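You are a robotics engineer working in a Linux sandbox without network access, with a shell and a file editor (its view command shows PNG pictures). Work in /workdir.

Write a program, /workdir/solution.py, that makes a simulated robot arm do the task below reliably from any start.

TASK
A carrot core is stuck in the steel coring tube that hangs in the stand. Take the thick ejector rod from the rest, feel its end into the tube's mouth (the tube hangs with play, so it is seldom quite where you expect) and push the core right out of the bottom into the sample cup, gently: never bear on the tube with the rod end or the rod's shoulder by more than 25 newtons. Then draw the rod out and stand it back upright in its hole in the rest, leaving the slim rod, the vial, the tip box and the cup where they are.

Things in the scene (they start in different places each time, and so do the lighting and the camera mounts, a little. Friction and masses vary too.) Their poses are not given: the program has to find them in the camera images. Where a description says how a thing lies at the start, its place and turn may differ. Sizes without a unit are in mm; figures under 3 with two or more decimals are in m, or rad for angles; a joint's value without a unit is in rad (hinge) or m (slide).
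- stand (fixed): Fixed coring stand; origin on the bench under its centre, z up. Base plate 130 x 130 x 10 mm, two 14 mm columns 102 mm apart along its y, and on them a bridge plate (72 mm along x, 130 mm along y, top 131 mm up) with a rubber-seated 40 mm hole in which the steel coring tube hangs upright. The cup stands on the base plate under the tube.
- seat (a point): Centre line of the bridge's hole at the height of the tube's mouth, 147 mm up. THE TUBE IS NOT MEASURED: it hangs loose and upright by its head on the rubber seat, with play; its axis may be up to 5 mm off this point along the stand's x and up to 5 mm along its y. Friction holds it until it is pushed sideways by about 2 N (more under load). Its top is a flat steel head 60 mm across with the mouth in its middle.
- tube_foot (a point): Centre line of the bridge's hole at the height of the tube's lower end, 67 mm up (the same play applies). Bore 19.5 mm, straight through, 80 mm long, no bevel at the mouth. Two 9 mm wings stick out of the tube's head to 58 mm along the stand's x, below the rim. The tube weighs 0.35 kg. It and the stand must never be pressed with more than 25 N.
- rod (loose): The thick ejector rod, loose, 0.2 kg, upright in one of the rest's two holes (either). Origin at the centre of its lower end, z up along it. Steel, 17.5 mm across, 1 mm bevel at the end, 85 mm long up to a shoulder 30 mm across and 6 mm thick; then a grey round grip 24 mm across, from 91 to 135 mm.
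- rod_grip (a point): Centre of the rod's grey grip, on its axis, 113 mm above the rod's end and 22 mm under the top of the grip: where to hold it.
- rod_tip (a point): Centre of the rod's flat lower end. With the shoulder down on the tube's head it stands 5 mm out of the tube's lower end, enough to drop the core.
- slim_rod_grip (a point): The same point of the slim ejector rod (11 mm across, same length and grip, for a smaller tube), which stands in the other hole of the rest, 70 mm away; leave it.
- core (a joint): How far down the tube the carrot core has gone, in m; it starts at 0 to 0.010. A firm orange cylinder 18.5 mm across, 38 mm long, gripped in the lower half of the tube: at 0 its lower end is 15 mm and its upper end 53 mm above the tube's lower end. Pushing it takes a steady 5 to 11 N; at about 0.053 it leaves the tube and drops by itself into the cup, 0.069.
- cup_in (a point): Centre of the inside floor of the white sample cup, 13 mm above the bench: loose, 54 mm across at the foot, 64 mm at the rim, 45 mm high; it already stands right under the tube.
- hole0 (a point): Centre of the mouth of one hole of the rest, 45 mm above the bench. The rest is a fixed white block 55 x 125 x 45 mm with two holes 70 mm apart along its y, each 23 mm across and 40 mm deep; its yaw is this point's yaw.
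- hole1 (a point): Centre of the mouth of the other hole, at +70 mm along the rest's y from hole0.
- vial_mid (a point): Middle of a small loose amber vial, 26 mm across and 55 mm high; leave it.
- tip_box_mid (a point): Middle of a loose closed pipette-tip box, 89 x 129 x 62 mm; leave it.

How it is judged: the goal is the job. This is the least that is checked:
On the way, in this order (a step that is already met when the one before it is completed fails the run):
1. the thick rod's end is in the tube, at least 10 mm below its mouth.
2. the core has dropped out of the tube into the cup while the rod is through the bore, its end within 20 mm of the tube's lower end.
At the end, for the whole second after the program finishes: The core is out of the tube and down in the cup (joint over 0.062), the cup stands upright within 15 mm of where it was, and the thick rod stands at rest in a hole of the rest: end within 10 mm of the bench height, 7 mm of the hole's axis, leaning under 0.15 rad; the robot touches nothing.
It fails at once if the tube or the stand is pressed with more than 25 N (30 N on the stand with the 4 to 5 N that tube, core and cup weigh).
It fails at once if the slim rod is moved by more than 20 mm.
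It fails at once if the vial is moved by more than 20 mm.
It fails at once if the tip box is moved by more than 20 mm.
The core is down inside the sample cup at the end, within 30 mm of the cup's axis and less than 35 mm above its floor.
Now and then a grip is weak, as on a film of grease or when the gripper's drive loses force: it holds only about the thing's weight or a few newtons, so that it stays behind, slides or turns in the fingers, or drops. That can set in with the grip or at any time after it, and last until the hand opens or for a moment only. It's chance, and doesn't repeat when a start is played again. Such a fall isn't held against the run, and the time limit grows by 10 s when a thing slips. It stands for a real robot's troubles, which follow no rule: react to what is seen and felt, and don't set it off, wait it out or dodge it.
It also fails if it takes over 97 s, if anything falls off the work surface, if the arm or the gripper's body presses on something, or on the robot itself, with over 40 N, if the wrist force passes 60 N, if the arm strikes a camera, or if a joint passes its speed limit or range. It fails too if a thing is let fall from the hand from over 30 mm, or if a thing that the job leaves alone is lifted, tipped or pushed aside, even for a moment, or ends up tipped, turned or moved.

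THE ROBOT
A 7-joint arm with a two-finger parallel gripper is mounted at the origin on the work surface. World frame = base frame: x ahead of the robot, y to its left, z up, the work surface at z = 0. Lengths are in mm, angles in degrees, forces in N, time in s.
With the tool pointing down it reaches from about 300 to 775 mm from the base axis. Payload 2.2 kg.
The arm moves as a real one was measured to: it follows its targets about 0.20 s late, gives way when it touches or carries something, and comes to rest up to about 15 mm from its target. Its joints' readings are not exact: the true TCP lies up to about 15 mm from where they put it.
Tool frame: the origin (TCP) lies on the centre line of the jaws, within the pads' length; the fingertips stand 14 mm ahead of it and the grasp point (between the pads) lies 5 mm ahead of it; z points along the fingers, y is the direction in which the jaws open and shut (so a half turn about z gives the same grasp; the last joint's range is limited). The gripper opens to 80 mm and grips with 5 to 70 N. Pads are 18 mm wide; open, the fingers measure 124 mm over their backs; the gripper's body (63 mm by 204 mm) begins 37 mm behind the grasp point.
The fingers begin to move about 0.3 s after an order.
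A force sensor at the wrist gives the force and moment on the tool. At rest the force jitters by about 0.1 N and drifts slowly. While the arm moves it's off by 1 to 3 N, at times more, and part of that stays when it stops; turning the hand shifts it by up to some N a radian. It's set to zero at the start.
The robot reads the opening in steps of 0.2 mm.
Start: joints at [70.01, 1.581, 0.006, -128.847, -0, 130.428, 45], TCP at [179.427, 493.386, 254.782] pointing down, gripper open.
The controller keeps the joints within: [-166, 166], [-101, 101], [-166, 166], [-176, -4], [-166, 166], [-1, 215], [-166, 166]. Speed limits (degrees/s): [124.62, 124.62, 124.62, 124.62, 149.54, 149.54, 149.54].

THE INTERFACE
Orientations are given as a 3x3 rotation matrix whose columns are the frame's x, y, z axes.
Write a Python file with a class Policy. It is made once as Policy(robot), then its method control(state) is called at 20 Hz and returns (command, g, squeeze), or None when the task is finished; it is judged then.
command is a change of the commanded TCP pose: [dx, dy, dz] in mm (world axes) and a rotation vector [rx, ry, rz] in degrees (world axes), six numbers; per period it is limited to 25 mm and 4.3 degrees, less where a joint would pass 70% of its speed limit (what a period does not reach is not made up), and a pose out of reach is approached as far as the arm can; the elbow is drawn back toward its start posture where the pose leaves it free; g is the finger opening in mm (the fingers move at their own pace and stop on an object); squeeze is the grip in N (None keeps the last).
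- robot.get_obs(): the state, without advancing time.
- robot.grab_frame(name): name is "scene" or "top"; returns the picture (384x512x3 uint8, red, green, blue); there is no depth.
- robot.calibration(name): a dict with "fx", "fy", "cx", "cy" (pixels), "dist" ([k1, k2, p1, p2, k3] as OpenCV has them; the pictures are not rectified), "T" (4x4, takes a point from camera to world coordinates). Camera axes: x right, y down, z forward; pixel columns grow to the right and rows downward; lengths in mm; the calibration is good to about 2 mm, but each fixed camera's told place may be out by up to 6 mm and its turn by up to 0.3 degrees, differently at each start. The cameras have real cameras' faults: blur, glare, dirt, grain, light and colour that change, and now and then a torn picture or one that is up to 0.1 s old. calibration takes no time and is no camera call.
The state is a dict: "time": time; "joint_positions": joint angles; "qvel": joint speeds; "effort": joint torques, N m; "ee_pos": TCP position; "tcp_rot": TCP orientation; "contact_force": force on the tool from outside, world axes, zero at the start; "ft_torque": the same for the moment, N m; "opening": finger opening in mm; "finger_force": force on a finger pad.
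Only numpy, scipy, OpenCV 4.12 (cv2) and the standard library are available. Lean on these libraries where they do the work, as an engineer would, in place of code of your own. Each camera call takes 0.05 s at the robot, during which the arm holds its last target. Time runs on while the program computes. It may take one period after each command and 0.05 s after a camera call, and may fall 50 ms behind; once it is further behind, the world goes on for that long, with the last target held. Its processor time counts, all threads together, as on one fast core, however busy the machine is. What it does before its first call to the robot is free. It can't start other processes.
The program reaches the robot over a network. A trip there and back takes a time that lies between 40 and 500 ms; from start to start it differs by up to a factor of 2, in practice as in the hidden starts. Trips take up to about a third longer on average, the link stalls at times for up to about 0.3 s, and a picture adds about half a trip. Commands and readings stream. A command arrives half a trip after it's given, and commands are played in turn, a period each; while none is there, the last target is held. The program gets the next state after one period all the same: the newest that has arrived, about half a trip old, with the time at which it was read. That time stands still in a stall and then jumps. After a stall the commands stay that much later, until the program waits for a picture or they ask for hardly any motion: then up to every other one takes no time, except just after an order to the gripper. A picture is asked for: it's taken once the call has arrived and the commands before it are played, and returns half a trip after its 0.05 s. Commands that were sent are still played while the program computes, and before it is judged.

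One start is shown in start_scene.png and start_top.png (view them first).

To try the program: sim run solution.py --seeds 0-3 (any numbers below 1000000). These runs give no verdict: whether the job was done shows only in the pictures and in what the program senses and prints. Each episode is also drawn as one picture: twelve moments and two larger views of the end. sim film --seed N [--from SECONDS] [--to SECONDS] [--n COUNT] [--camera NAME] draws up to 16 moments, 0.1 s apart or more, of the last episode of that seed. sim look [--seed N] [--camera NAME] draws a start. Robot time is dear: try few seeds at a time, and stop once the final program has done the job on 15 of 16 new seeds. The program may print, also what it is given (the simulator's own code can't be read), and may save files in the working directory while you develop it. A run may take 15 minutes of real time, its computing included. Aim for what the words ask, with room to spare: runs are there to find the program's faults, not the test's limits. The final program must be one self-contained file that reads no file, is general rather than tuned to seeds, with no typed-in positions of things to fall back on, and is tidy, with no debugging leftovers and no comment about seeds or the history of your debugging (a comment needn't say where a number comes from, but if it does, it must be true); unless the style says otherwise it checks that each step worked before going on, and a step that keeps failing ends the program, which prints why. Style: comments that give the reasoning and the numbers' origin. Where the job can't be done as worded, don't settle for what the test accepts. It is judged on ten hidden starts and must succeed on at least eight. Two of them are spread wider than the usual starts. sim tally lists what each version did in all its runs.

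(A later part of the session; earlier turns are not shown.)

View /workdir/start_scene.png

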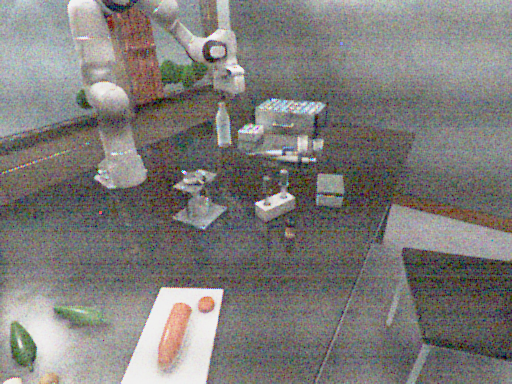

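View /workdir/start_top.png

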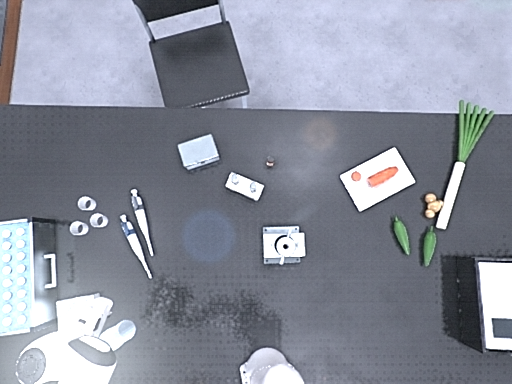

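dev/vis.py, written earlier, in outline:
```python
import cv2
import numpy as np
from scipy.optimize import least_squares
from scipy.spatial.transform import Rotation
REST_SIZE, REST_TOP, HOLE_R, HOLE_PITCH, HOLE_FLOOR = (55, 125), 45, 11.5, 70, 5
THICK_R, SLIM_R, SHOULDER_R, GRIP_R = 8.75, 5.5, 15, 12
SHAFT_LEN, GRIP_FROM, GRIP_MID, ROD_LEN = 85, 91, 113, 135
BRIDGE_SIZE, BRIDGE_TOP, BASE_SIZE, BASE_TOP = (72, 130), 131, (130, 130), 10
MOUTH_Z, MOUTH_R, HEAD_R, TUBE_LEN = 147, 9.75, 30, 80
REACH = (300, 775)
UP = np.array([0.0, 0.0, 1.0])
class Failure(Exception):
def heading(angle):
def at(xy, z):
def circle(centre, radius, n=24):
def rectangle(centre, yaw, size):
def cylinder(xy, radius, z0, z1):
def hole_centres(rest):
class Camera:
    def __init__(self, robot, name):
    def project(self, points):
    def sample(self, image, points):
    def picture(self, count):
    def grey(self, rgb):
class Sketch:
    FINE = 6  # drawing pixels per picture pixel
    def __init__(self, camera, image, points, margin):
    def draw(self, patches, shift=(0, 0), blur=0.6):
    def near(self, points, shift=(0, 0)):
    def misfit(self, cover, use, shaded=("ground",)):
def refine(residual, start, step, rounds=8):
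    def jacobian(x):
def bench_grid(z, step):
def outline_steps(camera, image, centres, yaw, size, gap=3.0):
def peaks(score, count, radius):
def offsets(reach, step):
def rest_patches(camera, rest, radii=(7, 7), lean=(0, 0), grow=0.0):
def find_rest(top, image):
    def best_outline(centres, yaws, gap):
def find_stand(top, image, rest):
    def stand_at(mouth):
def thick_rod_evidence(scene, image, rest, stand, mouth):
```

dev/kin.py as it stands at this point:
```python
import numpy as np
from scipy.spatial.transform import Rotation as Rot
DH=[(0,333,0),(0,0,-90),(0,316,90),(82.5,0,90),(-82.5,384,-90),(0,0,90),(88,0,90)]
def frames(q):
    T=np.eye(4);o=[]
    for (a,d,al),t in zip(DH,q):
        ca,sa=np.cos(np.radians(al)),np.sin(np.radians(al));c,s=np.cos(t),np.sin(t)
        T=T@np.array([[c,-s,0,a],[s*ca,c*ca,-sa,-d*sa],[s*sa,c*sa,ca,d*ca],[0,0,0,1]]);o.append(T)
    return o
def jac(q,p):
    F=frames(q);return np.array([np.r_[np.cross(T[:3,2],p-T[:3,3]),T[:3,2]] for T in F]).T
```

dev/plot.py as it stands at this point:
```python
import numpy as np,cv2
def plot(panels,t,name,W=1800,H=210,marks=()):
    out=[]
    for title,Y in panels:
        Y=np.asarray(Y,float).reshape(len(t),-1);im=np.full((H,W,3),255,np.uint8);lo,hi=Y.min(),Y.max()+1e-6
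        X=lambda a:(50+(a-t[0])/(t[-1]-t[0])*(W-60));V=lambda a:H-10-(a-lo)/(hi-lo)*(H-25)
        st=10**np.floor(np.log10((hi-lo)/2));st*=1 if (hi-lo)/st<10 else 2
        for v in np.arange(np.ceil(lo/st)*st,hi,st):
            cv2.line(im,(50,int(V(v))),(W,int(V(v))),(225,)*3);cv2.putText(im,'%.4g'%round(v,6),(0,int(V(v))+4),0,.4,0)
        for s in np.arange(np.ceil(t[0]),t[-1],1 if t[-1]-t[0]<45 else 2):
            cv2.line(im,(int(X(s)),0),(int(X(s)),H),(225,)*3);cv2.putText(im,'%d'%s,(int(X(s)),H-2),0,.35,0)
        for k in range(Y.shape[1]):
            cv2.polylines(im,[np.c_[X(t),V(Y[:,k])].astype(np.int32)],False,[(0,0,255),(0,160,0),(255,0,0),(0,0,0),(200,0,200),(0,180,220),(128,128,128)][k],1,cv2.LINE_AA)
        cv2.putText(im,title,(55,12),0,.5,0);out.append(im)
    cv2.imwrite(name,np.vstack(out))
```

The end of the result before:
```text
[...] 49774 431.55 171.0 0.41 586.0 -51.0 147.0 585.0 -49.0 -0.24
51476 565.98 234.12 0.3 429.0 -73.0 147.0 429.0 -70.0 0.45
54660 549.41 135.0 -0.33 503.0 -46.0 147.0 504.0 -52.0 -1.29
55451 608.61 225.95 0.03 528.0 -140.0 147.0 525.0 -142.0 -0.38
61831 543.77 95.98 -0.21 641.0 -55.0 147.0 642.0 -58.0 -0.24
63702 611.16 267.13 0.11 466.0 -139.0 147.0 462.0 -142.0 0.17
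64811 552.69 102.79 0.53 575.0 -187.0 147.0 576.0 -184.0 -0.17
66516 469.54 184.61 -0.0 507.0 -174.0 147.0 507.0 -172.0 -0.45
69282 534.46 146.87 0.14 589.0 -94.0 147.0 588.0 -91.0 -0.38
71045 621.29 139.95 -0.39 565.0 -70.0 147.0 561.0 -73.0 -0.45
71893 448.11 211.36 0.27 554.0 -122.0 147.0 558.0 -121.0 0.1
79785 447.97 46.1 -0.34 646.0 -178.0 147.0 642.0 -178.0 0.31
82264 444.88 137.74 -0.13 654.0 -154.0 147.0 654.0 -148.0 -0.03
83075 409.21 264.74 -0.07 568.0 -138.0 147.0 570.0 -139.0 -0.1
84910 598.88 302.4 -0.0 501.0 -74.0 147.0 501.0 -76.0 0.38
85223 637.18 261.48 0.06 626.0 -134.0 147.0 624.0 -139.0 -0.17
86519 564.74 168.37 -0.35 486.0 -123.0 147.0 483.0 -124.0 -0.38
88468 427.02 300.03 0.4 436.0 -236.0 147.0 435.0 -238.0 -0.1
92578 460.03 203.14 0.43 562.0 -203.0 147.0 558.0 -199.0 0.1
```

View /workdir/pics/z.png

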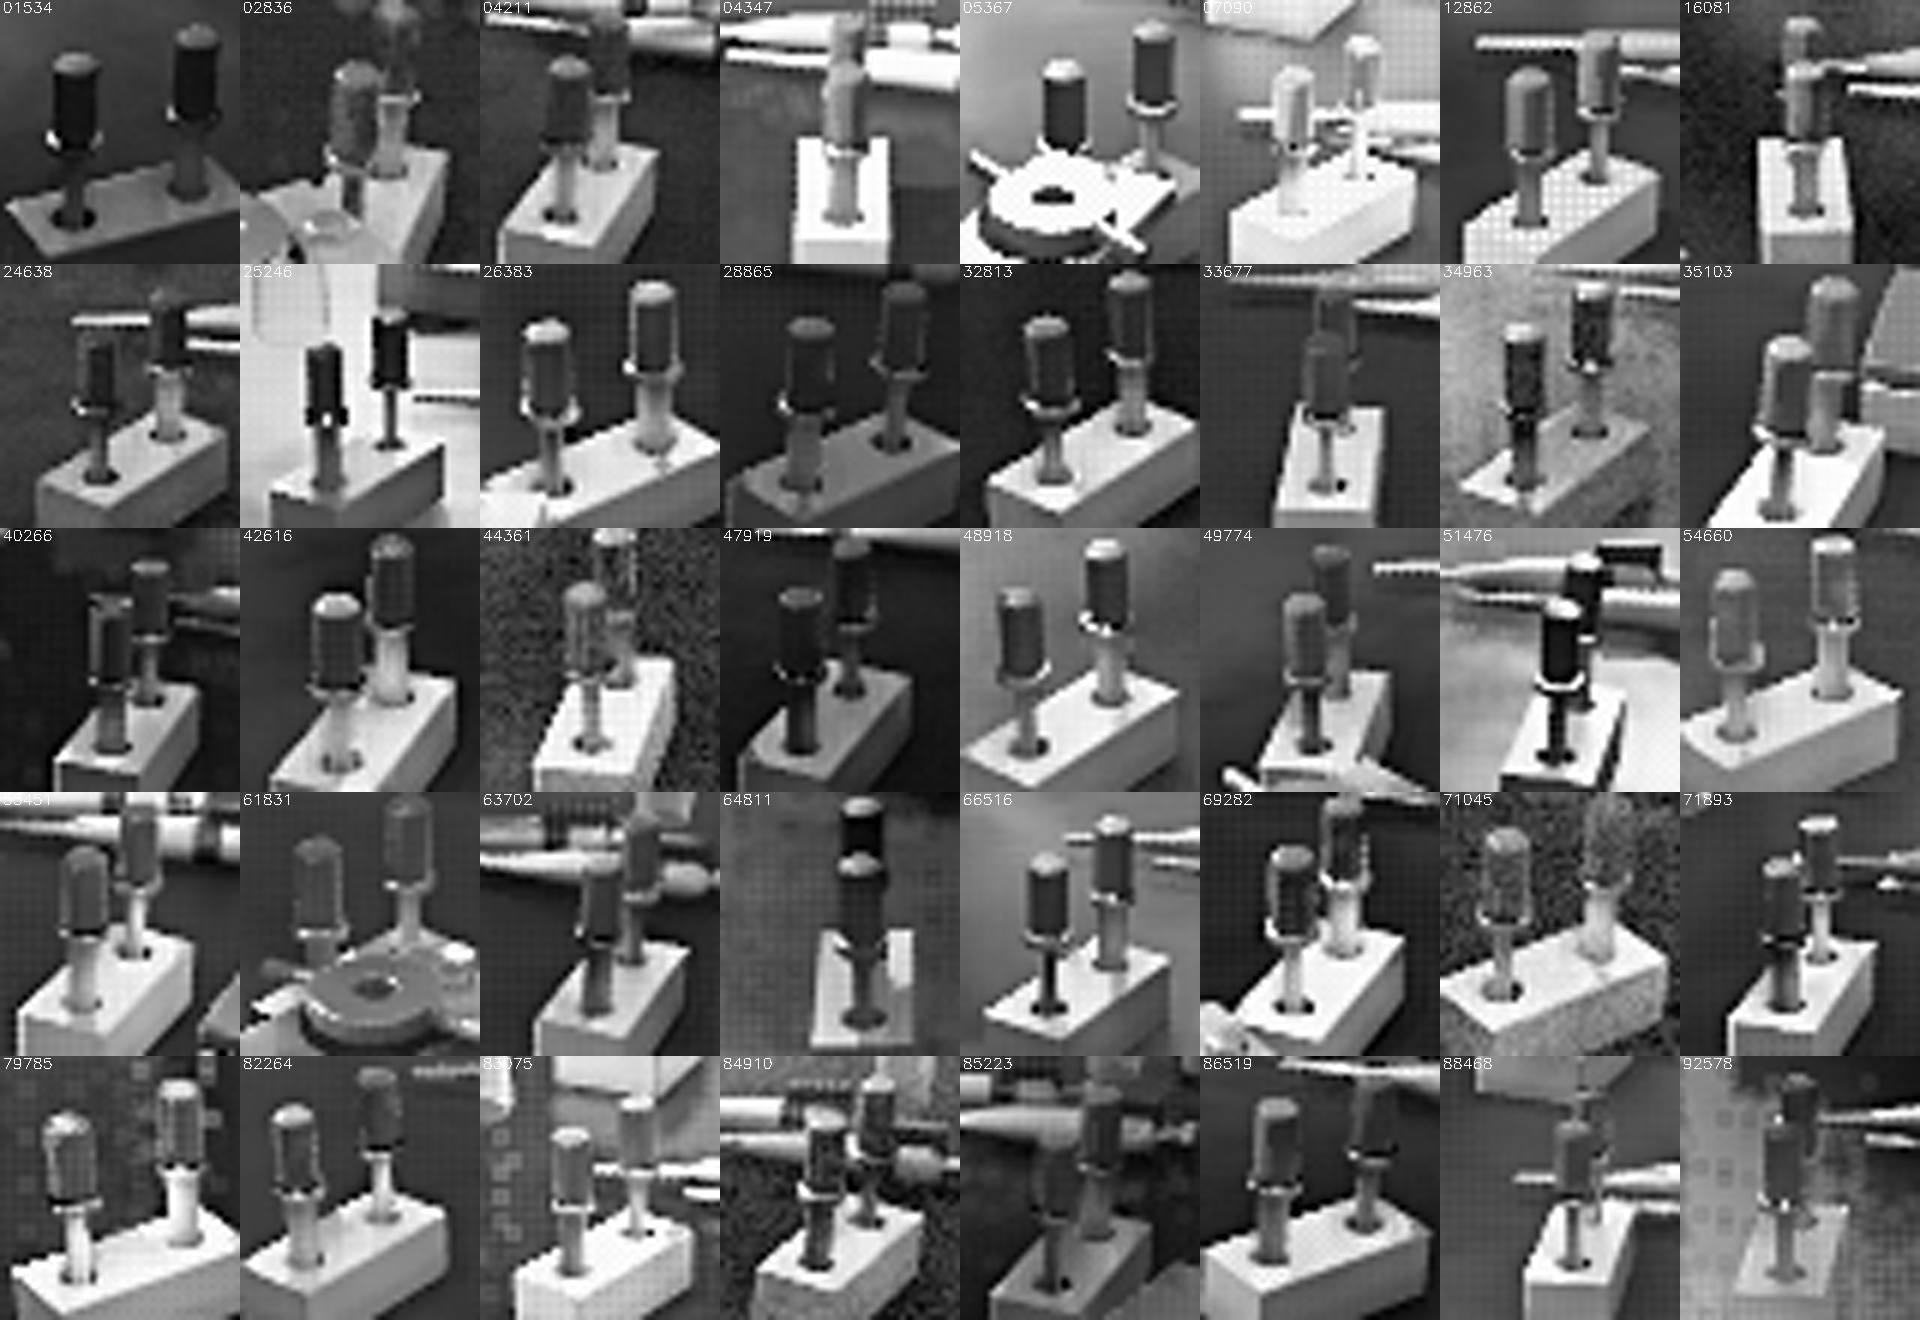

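```bash
cd /workdir; cat > dev/t3.py <<'E'
import sys,glob,pickle,time,os;sys.path.insert(0,'dev')
import vis;from vis import *
from multiprocessing import Pool
class Rb:
    def __init__(s,d): s.d=d;s.i={'top':0,'scene':0}
    def calibration(s,n): return s.d['cal'][n]
    def grab_frame(s,n): s.i[n]+=1;return s.d[n][s.i[n]%len(s.d[n])]
LAB='FFFNNNNN'+'FNFNFFNF'+'NFFNFFFF'+'NNNFFFFN'+'FNNNFNFF'
fits=pickle.load(open('data/fits.pkl','rb'))
def patches2(camera,rest,radii,lean,o):
    P=rest_patches(camera,rest,radii,lean);out=[];k=0;h=0
    holes=hole_centres(rest)
    for n,p in P:
        if n in('left','right'):
            n={'sh':n,'rod':f'shaft{k//2}','both':n+str(k//2)}[o['shaft']];k+=1
        if n=='hole':
            p=circle(at(holes[h],45),o['hr'])
            if o['hole']:n+=str(h)
            h+=1
        out.append((n,p))
    return out
OPTS=[dict(shaft=s,hole=h,blur=b,hr=hr,ramp=r,rad=rad) for s,h,b,hr,r,rad in[('sh',0,.5,11.5,0,14),('rod',0,.5,11.5,0,14),('both',0,.5,11.5,0,14),('rod',0,.35,11.5,0,14),('rod',0,.35,11.5,1,14),('rod',1,.35,11.5,1,14),('rod',0,.5,11.5,1,14),('rod',0,.35,11.5,1,12),('rod',0,.35,11.,1,14)]]
def one(a):
    f,lab=a;r=Rb(pickle.load(open(f,'rb')));scene=Camera(r,'scene');image=scene.picture(5);rest,mouth,stand=fits[f]
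    holes = hole_centres(rest)
    around = np.vstack([rectangle(at(rest, z), rest[2], np.add(REST_SIZE, 16)) for z in (-4, 50)])
    whole = np.vstack([around] + [cylinder(h, 20, 50, 150) for h in holes])
    sketch = Sketch(scene, image, whole, 7)
    front = [("bridge", np.vstack([rectangle(at(stand, z), stand[2], BRIDGE_SIZE) for z in (123, BRIDGE_TOP)])),("head", cylinder(mouth, HEAD_R, BRIDGE_TOP, MOUTH_Z))]
    cover = sketch.draw(rest_patches(scene, rest) + front)
    use = sketch.near(whole)
    pixels, best = sketch.pixels, (np.inf, None)
    for du in range(-6, 7):
        for dv in range(-6, 7):
            sketch.pixels = np.roll(pixels, (-dv, -du), (0, 1))
            best = min(best, (np.square(sketch.misfit(cover, use)).mean(), (du, dv)))
    sketch.pixels = pixels
    use = sketch.near(whole, best[1])
    x = refine(lambda x: sketch.misfit(sketch.draw(rest_patches(scene, np.r_[rest[:2], x[2]], grow=x[3]) + front, x[:2]), use),[*best[1], rest[2], 0], [0.3, 0.3, 0.02, 1], 5)
    shift, rest = x[:2], np.r_[rest[:2], x[2]];holes=hole_centres(rest)
    near=np.argmin(np.linalg.norm(holes-scene.pos,axis=1));true=near if lab=='N' else 1-near;res=[]
    for o in OPTS:
        use = np.any([sketch.near(cylinder(h, o['rad'], REST_TOP, 90), shift) for h in holes], 0)
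        use&=sketch.draw(front+[('g',cylinder(h,16,88,140)) for h in holes], shift, .6)["ground"] > 0.85
        E=[]
        for radii in ((THICK_R, SLIM_R), (SLIM_R, THICK_R)):
            def residual(x):
                cv=sketch.draw(patches2(scene, rest, radii, x[:2],o), shift+x[2:], o['blur'])
                cv={k:v for k,v in cv.items() if k[:3] not in('gri','sho','end')}
                if o['ramp']:
                    for k in list(cv):
                        if k[:3] in('sha','lef','rig'):cv[k+'v']=cv[k]*sketch.v
                return np.r_[sketch.misfit(cv, use), x * [6,6,15,15]]
            y=refine(residual, [0, 0, 0,0], [0.8, 0.8, 0.3,.3], 5);E.append(np.square(residual(y)).mean())
        res.append(np.log(E[1-true]/E[true]))
    return res,use.sum(),x
with Pool(4) as p: R=p.map(one,list(zip(sorted(fits),LAB)))
np.set_printoptions(precision=2,suppress=True,linewidth=150)
for f,r in zip(sorted(fits),R):print(f[9:14],np.array(r[0]),r[1],r[2])
A=np.array([r[0] for r in R]);print(A.min(0),A.mean(0)/A.std(0))
E
export OMP_NUM_THREADS=1 OPENBLAS_NUM_THREADS=1; python3 dev/t3.py
```

```text
01534 [0.88 0.92 0.87 0.97 1.03 0.93 0.94 1.3  0.93] 183 [ 1.14  1.7  -0.53 -0.28]
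02836 [1.2  1.59 0.31 1.76 1.58 1.57 1.42 1.87 1.53] 81 [ 1.02  0.59  0.2  -0.3 ]
04211 [0.65 0.76 0.82 0.77 0.56 0.62 0.52 0.7  0.8 ] 126 [-3.49 -0.95  0.18 -0.12]
04347 [ 0.31  0.14  0.28  0.07  0.19  0.12  0.22 -0.13  0.34] 81 [-0.4  -0.55  0.5  -0.4 ]
05367 [0.79 1.04 0.79 1.11 0.95 0.95 0.85 0.9  0.96] 57 [ 3.57  0.7  -0.19 -0.55]
07090 [0.21 0.22 0.21 0.25 0.36 0.25 0.31 0.36 0.36] 136 [ 0.86  0.1  -0.12 -0.53]
12862 [0.33 0.14 0.15 0.35 0.4  0.45 0.19 0.5  0.36] 149 [ 0.48  1.14 -0.08 -0.13]
16081 [0.16 0.02 0.09 0.07 0.19 0.29 0.11 0.75 0.14] 76 [ 0.35 -0.5   0.61 -0.57]
24638 [0.27 0.49 0.52 0.64 0.78 0.69 0.69 0.69 0.7 ] 140 [ 2.12  0.39 -0.1  -0.4 ]
25246 [1.27 1.   1.05 1.1  1.06 1.15 1.01 1.1  1.08] 123 [-0.22  1.94 -0.02 -0.71]
26383 [0.39 0.45 0.5  0.58 0.62 0.52 0.51 0.57 0.6 ] 163 [-0.41  1.32 -0.33  0.6 ]
28865 [0.9  0.91 0.91 1.   1.1  1.12 1.01 1.35 1.12] 181 [ 1.44  0.67 -0.33  0.42]
32813 [0.54 0.58 0.59 0.76 0.66 0.63 0.49 0.66 0.61] 166 [ 1.16 -0.75 -0.11 -0.03]
33677 [0.63 0.63 0.58 0.69 0.56 0.52 0.52 0.75 0.65] 78 [ 1.33 -0.07  0.45  0.31]
34963 [ 0.31  0.11  0.17  0.04  0.02 -0.06  0.07 -0.25  0.  ] 157 [-0.96  0.11 -0.01  0.71]
35103 [0.85 1.   0.67 1.09 0.99 1.06 0.94 1.17 1.  ] 154 [0.21 2.67 0.16 0.2 ]
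40266 [0.62 0.65 0.64 0.68 0.64 0.76 0.61 0.63 0.55] 107 [ 1.59  1.19  0.25 -0.47]
42616 [0.62 0.6  0.55 0.63 0.59 0.79 0.52 0.72 0.61] 170 [ 0.35  1.02  0.19 -0.1 ]
44361 [0.8  0.98 0.76 1.12 1.02 1.03 0.94 1.09 1.15] 124 [ 0.56 -1.27  0.35 -0.48]
47919 [1.14 1.1  1.02 1.22 1.21 1.26 1.1  1.57 1.26] 156 [-2.41 -0.99  0.05  0.24]
48918 [0.02 0.31 0.22 0.33 0.33 0.31 0.32 0.47 0.35] 166 [-2.77  0.04 -0.1  -0.63]
49774 [-0.    0.68  0.12  0.74  0.79  0.93  0.73  0.85  0.79] 111 [ 0.28  0.03  0.39 -0.05]
51476 [0.74 1.24 0.78 1.42 1.45 1.4  1.22 1.5  1.34] 96 [0.52 1.76 0.31 0.41]
54660 [0.59 0.43 0.49 0.72 0.6  0.87 0.44 0.7  0.63] 179 [-3.26 -1.5  -0.33 -0.61]
55451 [0.41 0.48 0.62 0.44 0.52 0.45 0.62 0.55 0.57] 146 [-2.29 -1.1   0.02 -0.41]
61831 [0.21 0.6  0.52 0.7  0.7  0.7  0.62 0.84 0.73] 77 [ 0.42 -1.86 -0.22 -2.47]
63702 [0.77 0.73 0.9  0.74 0.73 0.76 0.71 0.88 0.68] 118 [1.87 0.21 0.12 0.14]
64811 [-0.66 -0.38 -0.61 -0.4  -0.71 -0.71 -0.61 -0.61 -0.4 ] 86 [ 3.7   0.41  0.55 -0.85]
66516 [0.62 1.   1.02 1.36 1.3  1.3  1.13 1.27 1.3 ] 141 [-0.31  0.57 -0.02  0.31]
69282 [1.09 1.02 1.15 1.11 1.03 0.95 0.87 1.   0.94] 160 [-1.15 -1.09  0.15  0.13]
71045 [0.65 0.68 0.67 0.69 0.7  0.64 0.68 0.78 0.72] 171 [-1.44 -2.13 -0.4   0.7 ]
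71893 [0.24 0.55 0.55 0.61 0.59 0.66 0.56 0.65 0.56] 115 [-0.31  0.44  0.26 -0.33]
79785 [0.61 0.5  0.62 0.57 0.64 0.63 0.55 0.63 0.67] 177 [ 1.69  1.41 -0.32 -0.11]
82264 [0.42 0.6  0.63 0.75 0.93 0.93 0.75 0.86 0.87] 148 [-3.03 -1.29 -0.15 -0.31]
83075 [0.28 0.22 0.36 0.24 0.27 0.21 0.24 0.37 0.26] 121 [ 0.59  1.2  -0.06 -0.13]
84910 [0.88 0.78 0.82 0.81 0.75 0.75 0.76 0.81 0.71] 131 [ 0.03 -0.59 -0.01  0.17]
85223 [0.34 0.58 0.48 0.63 0.5  0.5  0.48 0.56 0.65] 131 [-1.41  1.41  0.07 -0.09]
86519 [0.61 0.59 0.61 0.62 0.62 0.62 0.6  0.64 0.69] 163 [-0.68 -0.95 -0.34 -0.37]
88468 [0.08 0.54 0.12 0.66 0.53 0.67 0.51 0.69 0.56] 83 [ 2.82 -0.78  0.41  0.59]
92578 [0.98 1.16 0.99 1.41 1.52 1.53 1.3  1.67 1.52] 89 [-1.91  0.49  0.43 -0.24]
[-0.66 -0.38 -0.61 -0.4  -0.71 -0.71 -0.61 -0.61 -0.4 ] [1.45 1.72 1.66 1.73 1.67 1.66 1.7  1.66 1.85]
```

```bash
cd /workdir; cat > dev/t4.py <<'E'
import sys,glob,pickle,time,os;sys.path.insert(0,'dev')
from vis import *
class Rb:
    def __init__(s,d): s.d=d;s.i={'top':0,'scene':0}
    def calibration(s,n): return s.d['cal'][n]
    def grab_frame(s,n): s.i[n]+=1;return s.d[n][s.i[n]%len(s.d[n])]
fits=pickle.load(open('data/fits.pkl','rb'));T=[]
for k in('64811','04347','34963','16081','83075'):
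    f=[f for f in fits if f[9:14]==k][0];r=Rb(pickle.load(open(f,'rb')));col=[]
    for n,z,w in(('scene',65,14),('top',70,22)):
        c=Camera(r,n);im=c.picture(5);u,v=c.project(at(fits[f][0],z)).round().astype(int)
        col.append(cv2.resize(cv2.normalize(im[v-18:v+18,u-w:u+w],None,0,255,cv2.NORM_MINMAX),(392,int(392*18/w)),interpolation=0).astype(np.uint8))
        if n=='scene':print(k,c.project(hole_centres(fits[f][0])[0]+[0,0,60])-c.project(hole_centres(fits[f][0])[0]+[0,0,60]+c.rot[:,0]*17.5))
    T.append(np.vstack(col))
cv2.imwrite('pics/z.png',np.hstack(T))
E
python3 dev/t4.py
```

View /workdir/pics/z.png

```text
64811 [-5.38873118e+00 -6.20073671e-05]
04347 [-4.94577152e+00 -6.57883451e-04]
34963 [-5.04082231e+00  7.15732539e-05]
16081 [-4.70894698e+00  5.12565683e-05]
83075 [-4.45171721e+00  5.76010237e-04]
```

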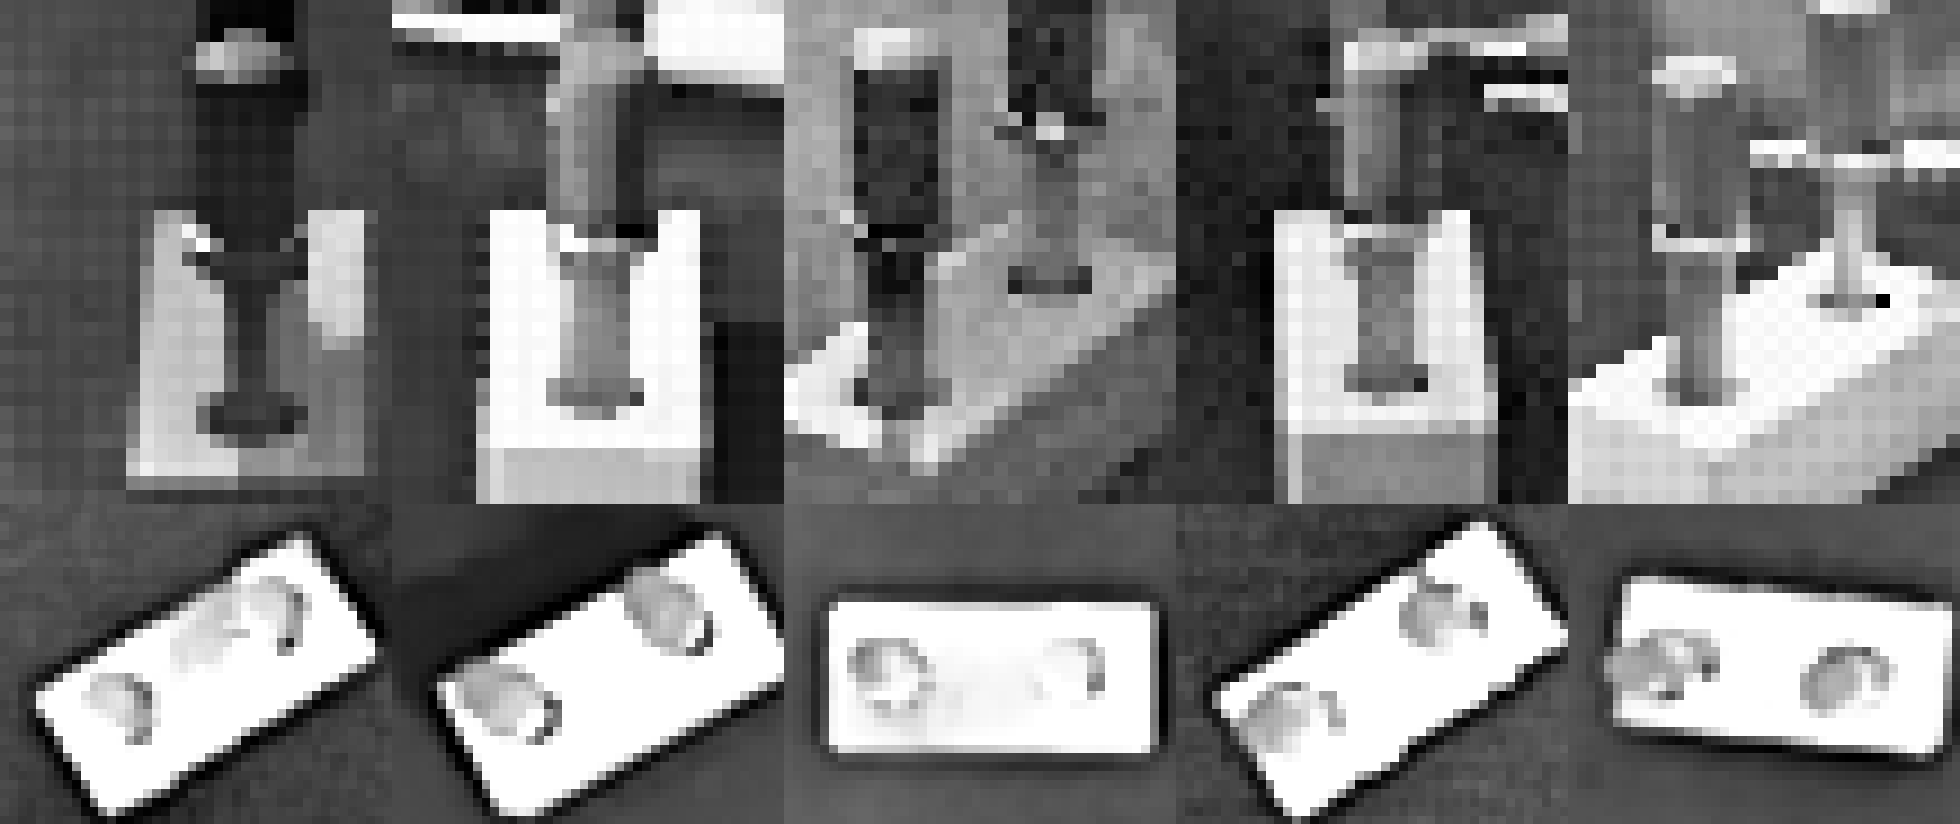

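```bash
cd /workdir; python3 - <<'E'
s=open('dev/t3.py').read()
a=s.index("OPTS=");b=s.index("def one")
s=s[:a]+"OPTS=[dict(shaft='rod',hole=0,blur=.35,hr=11,ramp=r,rad=14,gam=g,split=sp) for r,g,sp in[(1,1,0),(1,2.2,0),(1,1,1),(1,2.2,1),(2,1,1),(2,2.2,1),(2,1.6,1)]]\n"+s[b:]
s=s.replace("        E=[]\n","        E=[];sketch.pixels=(pixels/pixels.max())**o['gam']*pixels.max()\n")
s=s.replace("                if o['ramp']:","""                if o['split']:
                    H,W=pixels.shape;vv,uu=np.mgrid[:H,:W];D=[]
                    for h in holes:
                        (u0,v0),(u1,v1)=scene.project([at(h,45),at(h,90)])+shift-sketch.low
                        D.append(uu-(u0+(vv-v0)*(u1-u0)/(v1-v0)))
                    own=[sketch.near(cylinder(h,17,45,90),shift) for h in holes];own[1-near]&=~own[near]
                    for k in('ground','rest'):
                        for i in(0,1):
                            for sg in(1,-1): cv[f'{k}{i}{sg}']=cv[k]*own[i]*(D[i]*sg>0)
                    if o['ramp']==2:
                        for k in list(cv):
                            if k[:5]=='shaft':
                                for b in range(0,H,3):
                                    c=cv[k]*((vv>=b)&(vv<b+3))
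                                    if c[use].sum()>.5:cv[f'b{k}{b}']=c
                if o['ramp']==1:""")
s=s.replace("    return res,use","""    sketch.pixels=pixels
    vis_=sketch.draw(front+[('g',cylinder(h,16,88,140)) for h in holes], shift, .6)["ground"]
    for gam in(1,2.2):
      ev=[]
      for h in holes:
        view=at(h-scene.pos,0);view/=np.linalg.norm(view);ac=np.cross(view,UP);S=np.arange(-14,14.1,.25)
        P=at(h,0)+np.arange(50,86,1.5)[:,None,None]*UP+S[None,:,None]*ac
        uv=(scene.project(P)+shift-sketch.low).astype(np.float32)
        I=cv2.remap(((pixels/pixels.max())**gam).astype(np.float32),uv,None,cv2.INTER_CUBIC);V=cv2.remap(vis_,uv,None,cv2.INTER_LINEAR)
        ok=(V[:,12:-12]>.85).all(1)
        G=np.abs(I[ok,8:]-I[ok,:-8]).sum(0);s=S[4:-4]
        sc=lambda r:max(np.sqrt(np.interp(l-r,s,G))+np.sqrt(np.interp(l+r,s,G)) for l in np.arange(-1.5,1.6,.5))**2/4
        a,b=sc(8.75),sc(5.5);ev.append((a-b)/(a+b+.3))
      res.append(ev[true]-ev[1-true])
    return res,use""")
open('dev/t3b.py','w').write(s)
E
export OMP_NUM_THREADS=1 OPENBLAS_NUM_THREADS=1; python3 dev/t3b.py
```

```text
01534 [0.93 0.63 0.86 0.6  0.67 0.44 0.57 0.38 0.29] 183 [ 1.14  1.7  -0.53 -0.28]
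02836 [1.53 1.57 1.69 1.73 2.03 2.13 2.17 0.34 0.28] 81 [ 1.02  0.59  0.2  -0.3 ]
04211 [0.8  0.7  0.79 0.74 1.05 0.96 1.05 0.15 0.11] 126 [-3.49 -0.95  0.18 -0.12]
04347 [0.34 0.63 0.33 0.68 0.37 0.74 0.55 0.28 0.34] 81 [-0.4  -0.55  0.5  -0.4 ]
05367 [0.96 0.93 1.3  1.52 1.26 1.47 1.46 0.18 0.15] 57 [ 3.57  0.7  -0.19 -0.55]
07090 [0.36 0.31 0.31 0.25 0.32 0.25 0.32 0.03 0.06] 136 [ 0.86  0.1  -0.12 -0.53]
12862 [0.36 0.22 0.35 0.24 0.26 0.1  0.26 0.34 0.34] 149 [ 0.48  1.14 -0.08 -0.13]
16081 [0.14 0.34 0.25 0.35 0.34 0.24 0.44 0.22 0.25] 76 [ 0.35 -0.5   0.61 -0.57]
24638 [0.7  0.56 0.69 0.46 0.76 0.41 0.68 0.42 0.36] 140 [ 2.12  0.39 -0.1  -0.4 ]
25246 [1.08 1.18 1.15 1.37 1.09 1.39 1.32 0.84 0.88] 123 [-0.22  1.94 -0.02 -0.71]
26383 [0.6  0.54 0.64 0.54 0.54 0.58 0.68 0.69 0.63] 163 [-0.41  1.32 -0.33  0.6 ]
28865 [1.12 0.95 1.17 0.96 1.05 0.89 0.91 0.72 0.68] 181 [ 1.44  0.67 -0.33  0.42]
32813 [0.61 0.6  0.77 0.51 0.81 0.5  0.58 0.41 0.37] 166 [ 1.16 -0.75 -0.11 -0.03]
33677 [0.65 0.73 0.67 0.82 0.6  0.82 0.75 0.6  0.57] 78 [ 1.33 -0.07  0.45  0.31]
34963 [ 0.   -0.05  0.02 -0.27 -0.   -0.27 -0.19  0.06  0.07] 157 [-0.96  0.11 -0.01  0.71]
35103 [1.   1.22 1.   1.33 1.05 1.36 1.23 0.4  0.38] 154 [0.21 2.67 0.16 0.2 ]
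40266 [0.55 0.67 0.4  0.53 0.63 0.8  0.77 0.46 0.49] 107 [ 1.59  1.19  0.25 -0.47]
42616 [ 0.61  0.29  0.44  0.29  0.57  0.37  0.47 -0.09 -0.1 ] 170 [ 0.35  1.02  0.19 -0.1 ]
44361 [1.15 1.44 1.09 1.45 1.14 1.47 1.34 0.37 0.37] 124 [ 0.56 -1.27  0.35 -0.48]
47919 [1.26 1.21 0.98 1.11 1.4  1.52 1.59 0.43 0.42] 156 [-2.41 -0.99  0.05  0.24]
48918 [0.35 0.25 0.46 0.44 0.49 0.37 0.39 0.42 0.4 ] 166 [-2.77  0.04 -0.1  -0.63]
49774 [0.79 0.47 0.91 0.65 1.01 0.66 0.89 0.38 0.34] 111 [ 0.28  0.03  0.39 -0.05]
51476 [1.34 0.83 1.56 1.32 1.53 1.2  1.38 0.42 0.4 ] 96 [0.52 1.76 0.31 0.41]
54660 [0.63 0.5  0.59 0.53 0.5  0.42 0.48 0.37 0.37] 179 [-3.26 -1.5  -0.33 -0.61]
55451 [0.57 0.3  0.69 0.62 0.77 0.45 0.58 0.17 0.18] 146 [-2.29 -1.1   0.02 -0.41]
61831 [0.73 0.62 0.52 0.5  0.56 0.49 0.52 0.13 0.17] 77 [ 0.42 -1.86 -0.22 -2.47]
63702 [0.68 1.15 0.28 0.68 0.35 0.75 0.56 0.32 0.42] 118 [1.87 0.21 0.12 0.14]
64811 [-0.4  -0.63  0.91  0.94  0.93  0.66  0.98  0.22  0.2 ] 86 [ 3.7   0.41  0.55 -0.85]
66516 [1.3  1.37 1.24 1.41 1.33 1.17 1.18 0.68 0.67] 141 [-0.31  0.57 -0.02  0.31]
69282 [0.94 0.87 1.   0.84 1.02 0.9  0.92 0.15 0.2 ] 160 [-1.15 -1.09  0.15  0.13]
71045 [0.72 0.59 0.85 0.67 0.82 0.68 0.76 0.66 0.54] 171 [-1.44 -2.13 -0.4   0.7 ]
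71893 [0.56 0.88 0.49 0.85 0.58 1.05 0.79 0.33 0.48] 115 [-0.31  0.44  0.26 -0.33]
79785 [0.67 0.35 0.54 0.31 0.57 0.35 0.45 0.49 0.48] 177 [ 1.69  1.41 -0.32 -0.11]
82264 [0.87 0.78 0.91 0.77 1.01 0.69 0.89 0.6  0.58] 148 [-3.03 -1.29 -0.15 -0.31]
83075 [0.26 0.41 0.23 0.46 0.27 0.46 0.33 0.18 0.3 ] 121 [ 0.59  1.2  -0.06 -0.13]
84910 [0.71 1.1  0.64 1.01 0.72 1.13 1.01 0.68 0.76] 131 [ 0.03 -0.59 -0.01  0.17]
85223 [0.65 0.57 0.69 0.61 0.57 0.6  0.65 0.2  0.17] 131 [-1.41  1.41  0.07 -0.09]
86519 [0.69 0.49 0.92 0.93 0.83 0.85 0.89 0.35 0.42] 163 [-0.68 -0.95 -0.34 -0.37]
88468 [0.56 0.67 0.51 0.8  0.73 0.83 0.74 0.37 0.34] 83 [ 2.82 -0.78  0.41  0.59]
92578 [1.52 1.39 1.54 1.49 1.46 1.48 1.43 0.36 0.37] 89 [-1.91  0.49  0.43 -0.24]
[-0.4  -0.63  0.02 -0.27 -0.   -0.27 -0.19 -0.09 -0.1 ] [1.85 1.61 1.99 1.85 1.98 1.68 1.89 1.82 1.86]
```

```bash
cd /workdir; cat > dev/armsim.py <<'E'
import numpy as np
from kin import *
Kq=np.diag([40,30,50,25,35,25,10.]);Kx=np.diag([400]*3+[15]*3);Dq=np.diag([4,6,5,5,3,2,1.]);Dx=np.diag([37]*3+[2]*3)
FR=np.array([.62,.95,.55,.8,.85,.58,.39]);S=np.r_[1000,1000,1000,1,1,1][:,None];Rz=Rot.from_euler('z',-45,degrees=True).as_matrix()
def fk(q):
    T=frames(q)[-1];return T[:3,3]+205.6*T[:3,2],T[:3,:3]@Rz
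class Sim:
    def __init__(s,delay=4):
        s.q=np.radians([70.01,1.581,0.006,-128.847,0,130.428,45]);s.q0=s.q.copy();s.qt=s.q.copy();s.v=np.zeros(7);s.p,s.R=fk(s.q);s.t=0;s.buf=[s.qt.copy()]*delay;s.ext=lambda p,R,v:np.zeros(3);s.F=np.zeros(3);s.f=np.zeros(7)
    def obs(s):
        p,R=fk(s.q);return dict(time=s.t,joint_positions=np.degrees(s.q),qvel=np.degrees(s.v)+np.random.randn(7)*.06,ee_pos=p,tcp_rot=R,contact_force=s.F+np.random.randn(3)*.15,ft_torque=np.zeros(3),opening=24,finger_force=60)
    def step(s,c):
        c=np.array(c,float);s.p=s.p+c[:3];s.R=Rot.from_rotvec(c[3:],degrees=True).as_matrix()@s.R
        for i in range(3):
            p,R=fk(s.qt);J=jac(s.qt,p)/S;Ji=np.linalg.pinv(J);s.qt=s.qt+Ji@np.r_[(s.p-p)/1000,Rot.from_matrix(s.R@R.T).as_rotvec()]
            if i==0:s.qt+=(np.eye(7)-Ji@J)@((s.q0-s.qt)*[0,0,.035,0,0,0,0])
        s.buf.append(s.qt.copy());a=s.buf.pop(0);b=s.buf[0]
        p,R=fk(s.q);Jf=jac(s.q,p-98.6*R[:,2])/S;K=Kq+Jf.T@Kx@Jf;D=Dq+Jf.T@Dx@Jf;M=np.diag([.2,.2,.2,.2,.07,.07,.07]);F=frames(s.q)
        for i,m in((2,4),(3,3),(4,3),(5,1.7),(6,2)):
            j=jac(s.q,F[i][:3,3])[:3]/1000;j[:,i+1:]=0;M=M+m*j.T@j
        tip=p+118*R[:,2];Jt=jac(s.q,tip)[:3]/1000;q1=s.q.copy();dt=.0025;A=np.linalg.inv(M+dt*D)
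        for k in range(20):
            s.F=s.ext(tip+1000*Jt@(s.q-q1),R,1000*Jt@s.v)
            tau=K@(a+(b-a)*k/20-s.q)-D@s.v+Jt.T@(s.F+[0,0,-1.4]);v=s.v+dt*A@(tau+s.f)
            for it in range(3):
                for j in range(7):
                    n=min(max(s.f[j]-v[j]/(dt*A[j,j]),-FR[j]),FR[j]);v=v+dt*A[:,j]*(n-s.f[j]);s.f[j]=n
            s.v=v;s.q=s.q+dt*v
        s.t+=.05
E
cat > dev/s1.py <<'E'
import sys;sys.path.insert(0,'dev')
from armsim import *;from plot import *
from multiprocessing import Pool
def down(yaw):
    c,s=np.cos(np.radians(yaw)),np.sin(np.radians(yaw));return np.array([[c,s,0],[s,-c,0],[0,0,-1.]])
def run(a):
    o,delay=a
    sim=Sim(delay);tp,tR=sim.p.copy(),sim.R.copy();R=tR.copy();refs=[];p=tp.copy()
    def mv(p1,T):
        p0=refs[-1] if refs else p;u=np.arange(1,int(T*20)+1)/int(T*20);refs.extend(p0+np.outer(u*u*(3-2*u),np.array(p1)-p0))
    mv([520,150,200],2.2);mv(refs[-1],1.5);mv([520,150,125],2);mv(refs[-1],1);mv([520,150,290],1.5);mv([560,-120,290],1.6);mv(refs[-1],1.5);mv([560,-120,265],1.5);n0=len(refs)
    th=0
    for i in range(200):
        r=3*th/2/np.pi;th+=5*.05/np.hypot(r,.5);refs.append(np.array([560+r*np.cos(th),-120+r*np.sin(th),265]))
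    I=np.zeros(7);sg=np.zeros(7);L=[];H=[p]*8;drift=0
    for i,ref in enumerate(refs):
        st=sim.obs();q=np.radians(st['joint_positions']);x=st['ee_pos'];J=jac(q,x)/S;Jf=jac(q,x-98.6*st['tcp_rot'][:,2])/S;K=Kq+Jf.T@Kx@Jf;D=Dq+Jf.T@Dx@Jf;Ji=np.linalg.pinv(J)
        v=Ji@np.r_[(ref-H[-1])/50,0,0,0];H.append(ref);er=Rot.from_matrix(R@st['tcp_rot'].T).as_rotvec()
        e=Ji@np.r_[(H[-6]-x)/1000,er]
        fr=FR.copy();drift=.7*drift+.3*(min(abs(st['qvel'][0]),abs(st['qvel'][2]))*(st['qvel'][0]*st['qvel'][2]<0))
        if o['nd']: fr[[0,2]]*=np.clip(1-(drift-.1)/.2,o['lo'],1)
        want=np.degrees(e+o['T']*v)
        sg=np.clip(want/(o['w']*np.array([1,1,1,1.3,3,3,5])),-1,1)
        slow=np.linalg.norm(ref-H[-7])<15
        if slow: I=np.clip(I+o['ki']*.05*K@e,-1.2,1.2)
        tau=o['k']*fr*sg+I+J.T@[0,0,1.4,0,0,0]+D@v*o['D']
        off=J@np.linalg.solve(K,tau);np_=ref+off[:3]*1000;nR=Rot.from_rotvec(off[3:]).as_matrix()@R
        sim.step(np.r_[np_-tp,Rot.from_matrix(nR@tR.T).as_rotvec(degrees=True)]);tp,tR=np_,nR
        L.append(x+118*st['tcp_rot'][:,2]-(H[-delay-1]+118*R[:,2]))
    return np.array(L)
B=dict(w=.1,k=.85,ki=1,T=.3,nd=1,D=1,lo=.2)
O=[B,{**B,'nd':0},{**B,'w':.05},{**B,'w':.05,'T':.15},{**B,'w':.05,'k':.7,'ki':1.5},{**B,'w':.05,'k':1},{**B,'w':.1,'k':1,'T':.5,'ki':1.5}]
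with Pool(4) as p:Rs=p.map(run,[(o,d) for o in O for d in(4,6)])
for i,o in enumerate(O):print(o,[ (np.linalg.norm(r[[73,133,225],:2],axis=1).round(2),np.sqrt((r[260:,:2]**2).sum(1).mean()).round(2)) for r in Rs[2*i:2*i+2]])
plot([(str(o),r.clip(-4,4)) for o,r in zip(O,Rs[::2])],np.arange(len(Rs[0]))*.05,'pics/p0.png',H=180)
E
cat > dev/c1.py <<'E'
import sys,glob,pickle;sys.path.insert(0,'dev')
from vis import *
class Rb:
    def __init__(s,d): s.d=d
    def calibration(s,n): return s.d['cal'][n]
for f in sorted(glob.glob('data/e1_*')):
    d=pickle.load(open(f,'rb'));top=Camera(Rb(d),'top')
    for tag,fr,st in d['fr']:
        im=top.grey(np.mean(fr['top'],0).astype(np.float32));c=st['ee_pos']-290*st['tcp_rot'][:,2]
        sk=Sketch(top,im,circle(c,50),1);x=[0,0,31]
        for it in range(2):
            use=sk.near(circle(c+[*x[:2],0],37))&~sk.near(circle(c+[*x[:2],0],22))
            x=refine(lambda x:sk.misfit(sk.draw([('cap',circle(c+[*x[:2],0],x[2],48))]),use,('cap',)),x,[1,1,1])
        print(f,tag,x.round(2),((c-top.pos)[:2]/(top.pos-c)[2]).round(2))
E
export OMP_NUM_THREADS=1 OPENBLAS_NUM_THREADS=1; time python3 dev/s1.py; python3 dev/c1.py
```

View /workdir/pics/p0.png

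```text
{'w': 0.1, 'k': 0.85, 'ki': 1, 'T': 0.3, 'nd': 1, 'D': 1, 'lo': 0.2} [(array([1.74, 0.13, 1.33]), np.float64(1.0)), (array([1.51, 1.06, 0.81]), np.float64(1.09))]
{'w': 0.1, 'k': 0.85, 'ki': 1, 'T': 0.3, 'nd': 0, 'D': 1, 'lo': 0.2} [(array([2.35, 0.22, 2.24]), np.float64(1.35)), (array([1.31, 1.11, 0.38]), np.float64(1.44))]
{'w': 0.05, 'k': 0.85, 'ki': 1, 'T': 0.3, 'nd': 1, 'D': 1, 'lo': 0.2} [(array([1.38, 0.15, 1.39]), np.float64(0.99)), (array([1.35, 0.82, 0.74]), np.float64(1.06))]
{'w': 0.05, 'k': 0.85, 'ki': 1, 'T': 0.15, 'nd': 1, 'D': 1, 'lo': 0.2} [(array([0.95, 0.39, 1.08]), np.float64(0.9)), (array([1.2 , 0.72, 0.74]), np.float64(0.97))]
{'w': 0.05, 'k': 0.7, 'ki': 1.5, 'T': 0.3, 'nd': 1, 'D': 1, 'lo': 0.2} [(array([0.78, 0.39, 0.76]), np.float64(1.39)), (array([1.28, 0.59, 1.38]), np.float64(1.48))]
{'w': 0.05, 'k': 1, 'ki': 1, 'T': 0.3, 'nd': 1, 'D': 1, 'lo': 0.2} [(array([1.06, 0.78, 1.27]), np.float64(0.78)), (array([2.04, 0.49, 1.28]), np.float64(0.89))]
{'w': 0.1, 'k': 1, 'ki': 1.5, 'T': 0.5, 'nd': 1, 'D': 1, 'lo': 0.2} [(array([1.18, 1.15, 1.08]), np.float64(0.67)), (array([1.9 , 0.95, 1.84]), np.float64(0.81))]
data/e1_42930.pkl start [ 1.08 -2.67 31.78] [-0.35  0.63]
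data/e1_42930.pkl open [-6.43  1.54 31.5 ] [0.09 0.15]
data/e1_42930.pkl shut [-6.62  1.6  31.47] [0.09 0.15]
data/e1_42930.pkl open [ 5.86  1.93 28.5 ] [ 0.09 -0.22]
data/e1_42930.pkl shut [ 5.94  1.97 28.17] [ 0.09 -0.22]
data/e1_44770.pkl start [-17.66   0.93  43.64] [-0.39  0.66]
data/e1_44770.pkl open [ 3.27 -2.01 32.21] [0.07 0.16]
data/e1_44770.pkl shut [ 3.22 -1.97 32.14] [0.07 0.16]
data/e1_44770.pkl open [ 2.62  4.41 31.99] [ 0.07 -0.21]
data/e1_44770.pkl shut [ 2.56  4.47 31.95] [ 0.07 -0.21]

real	0m22.564s
user	1m16.518s
sys	0m0.340s
```

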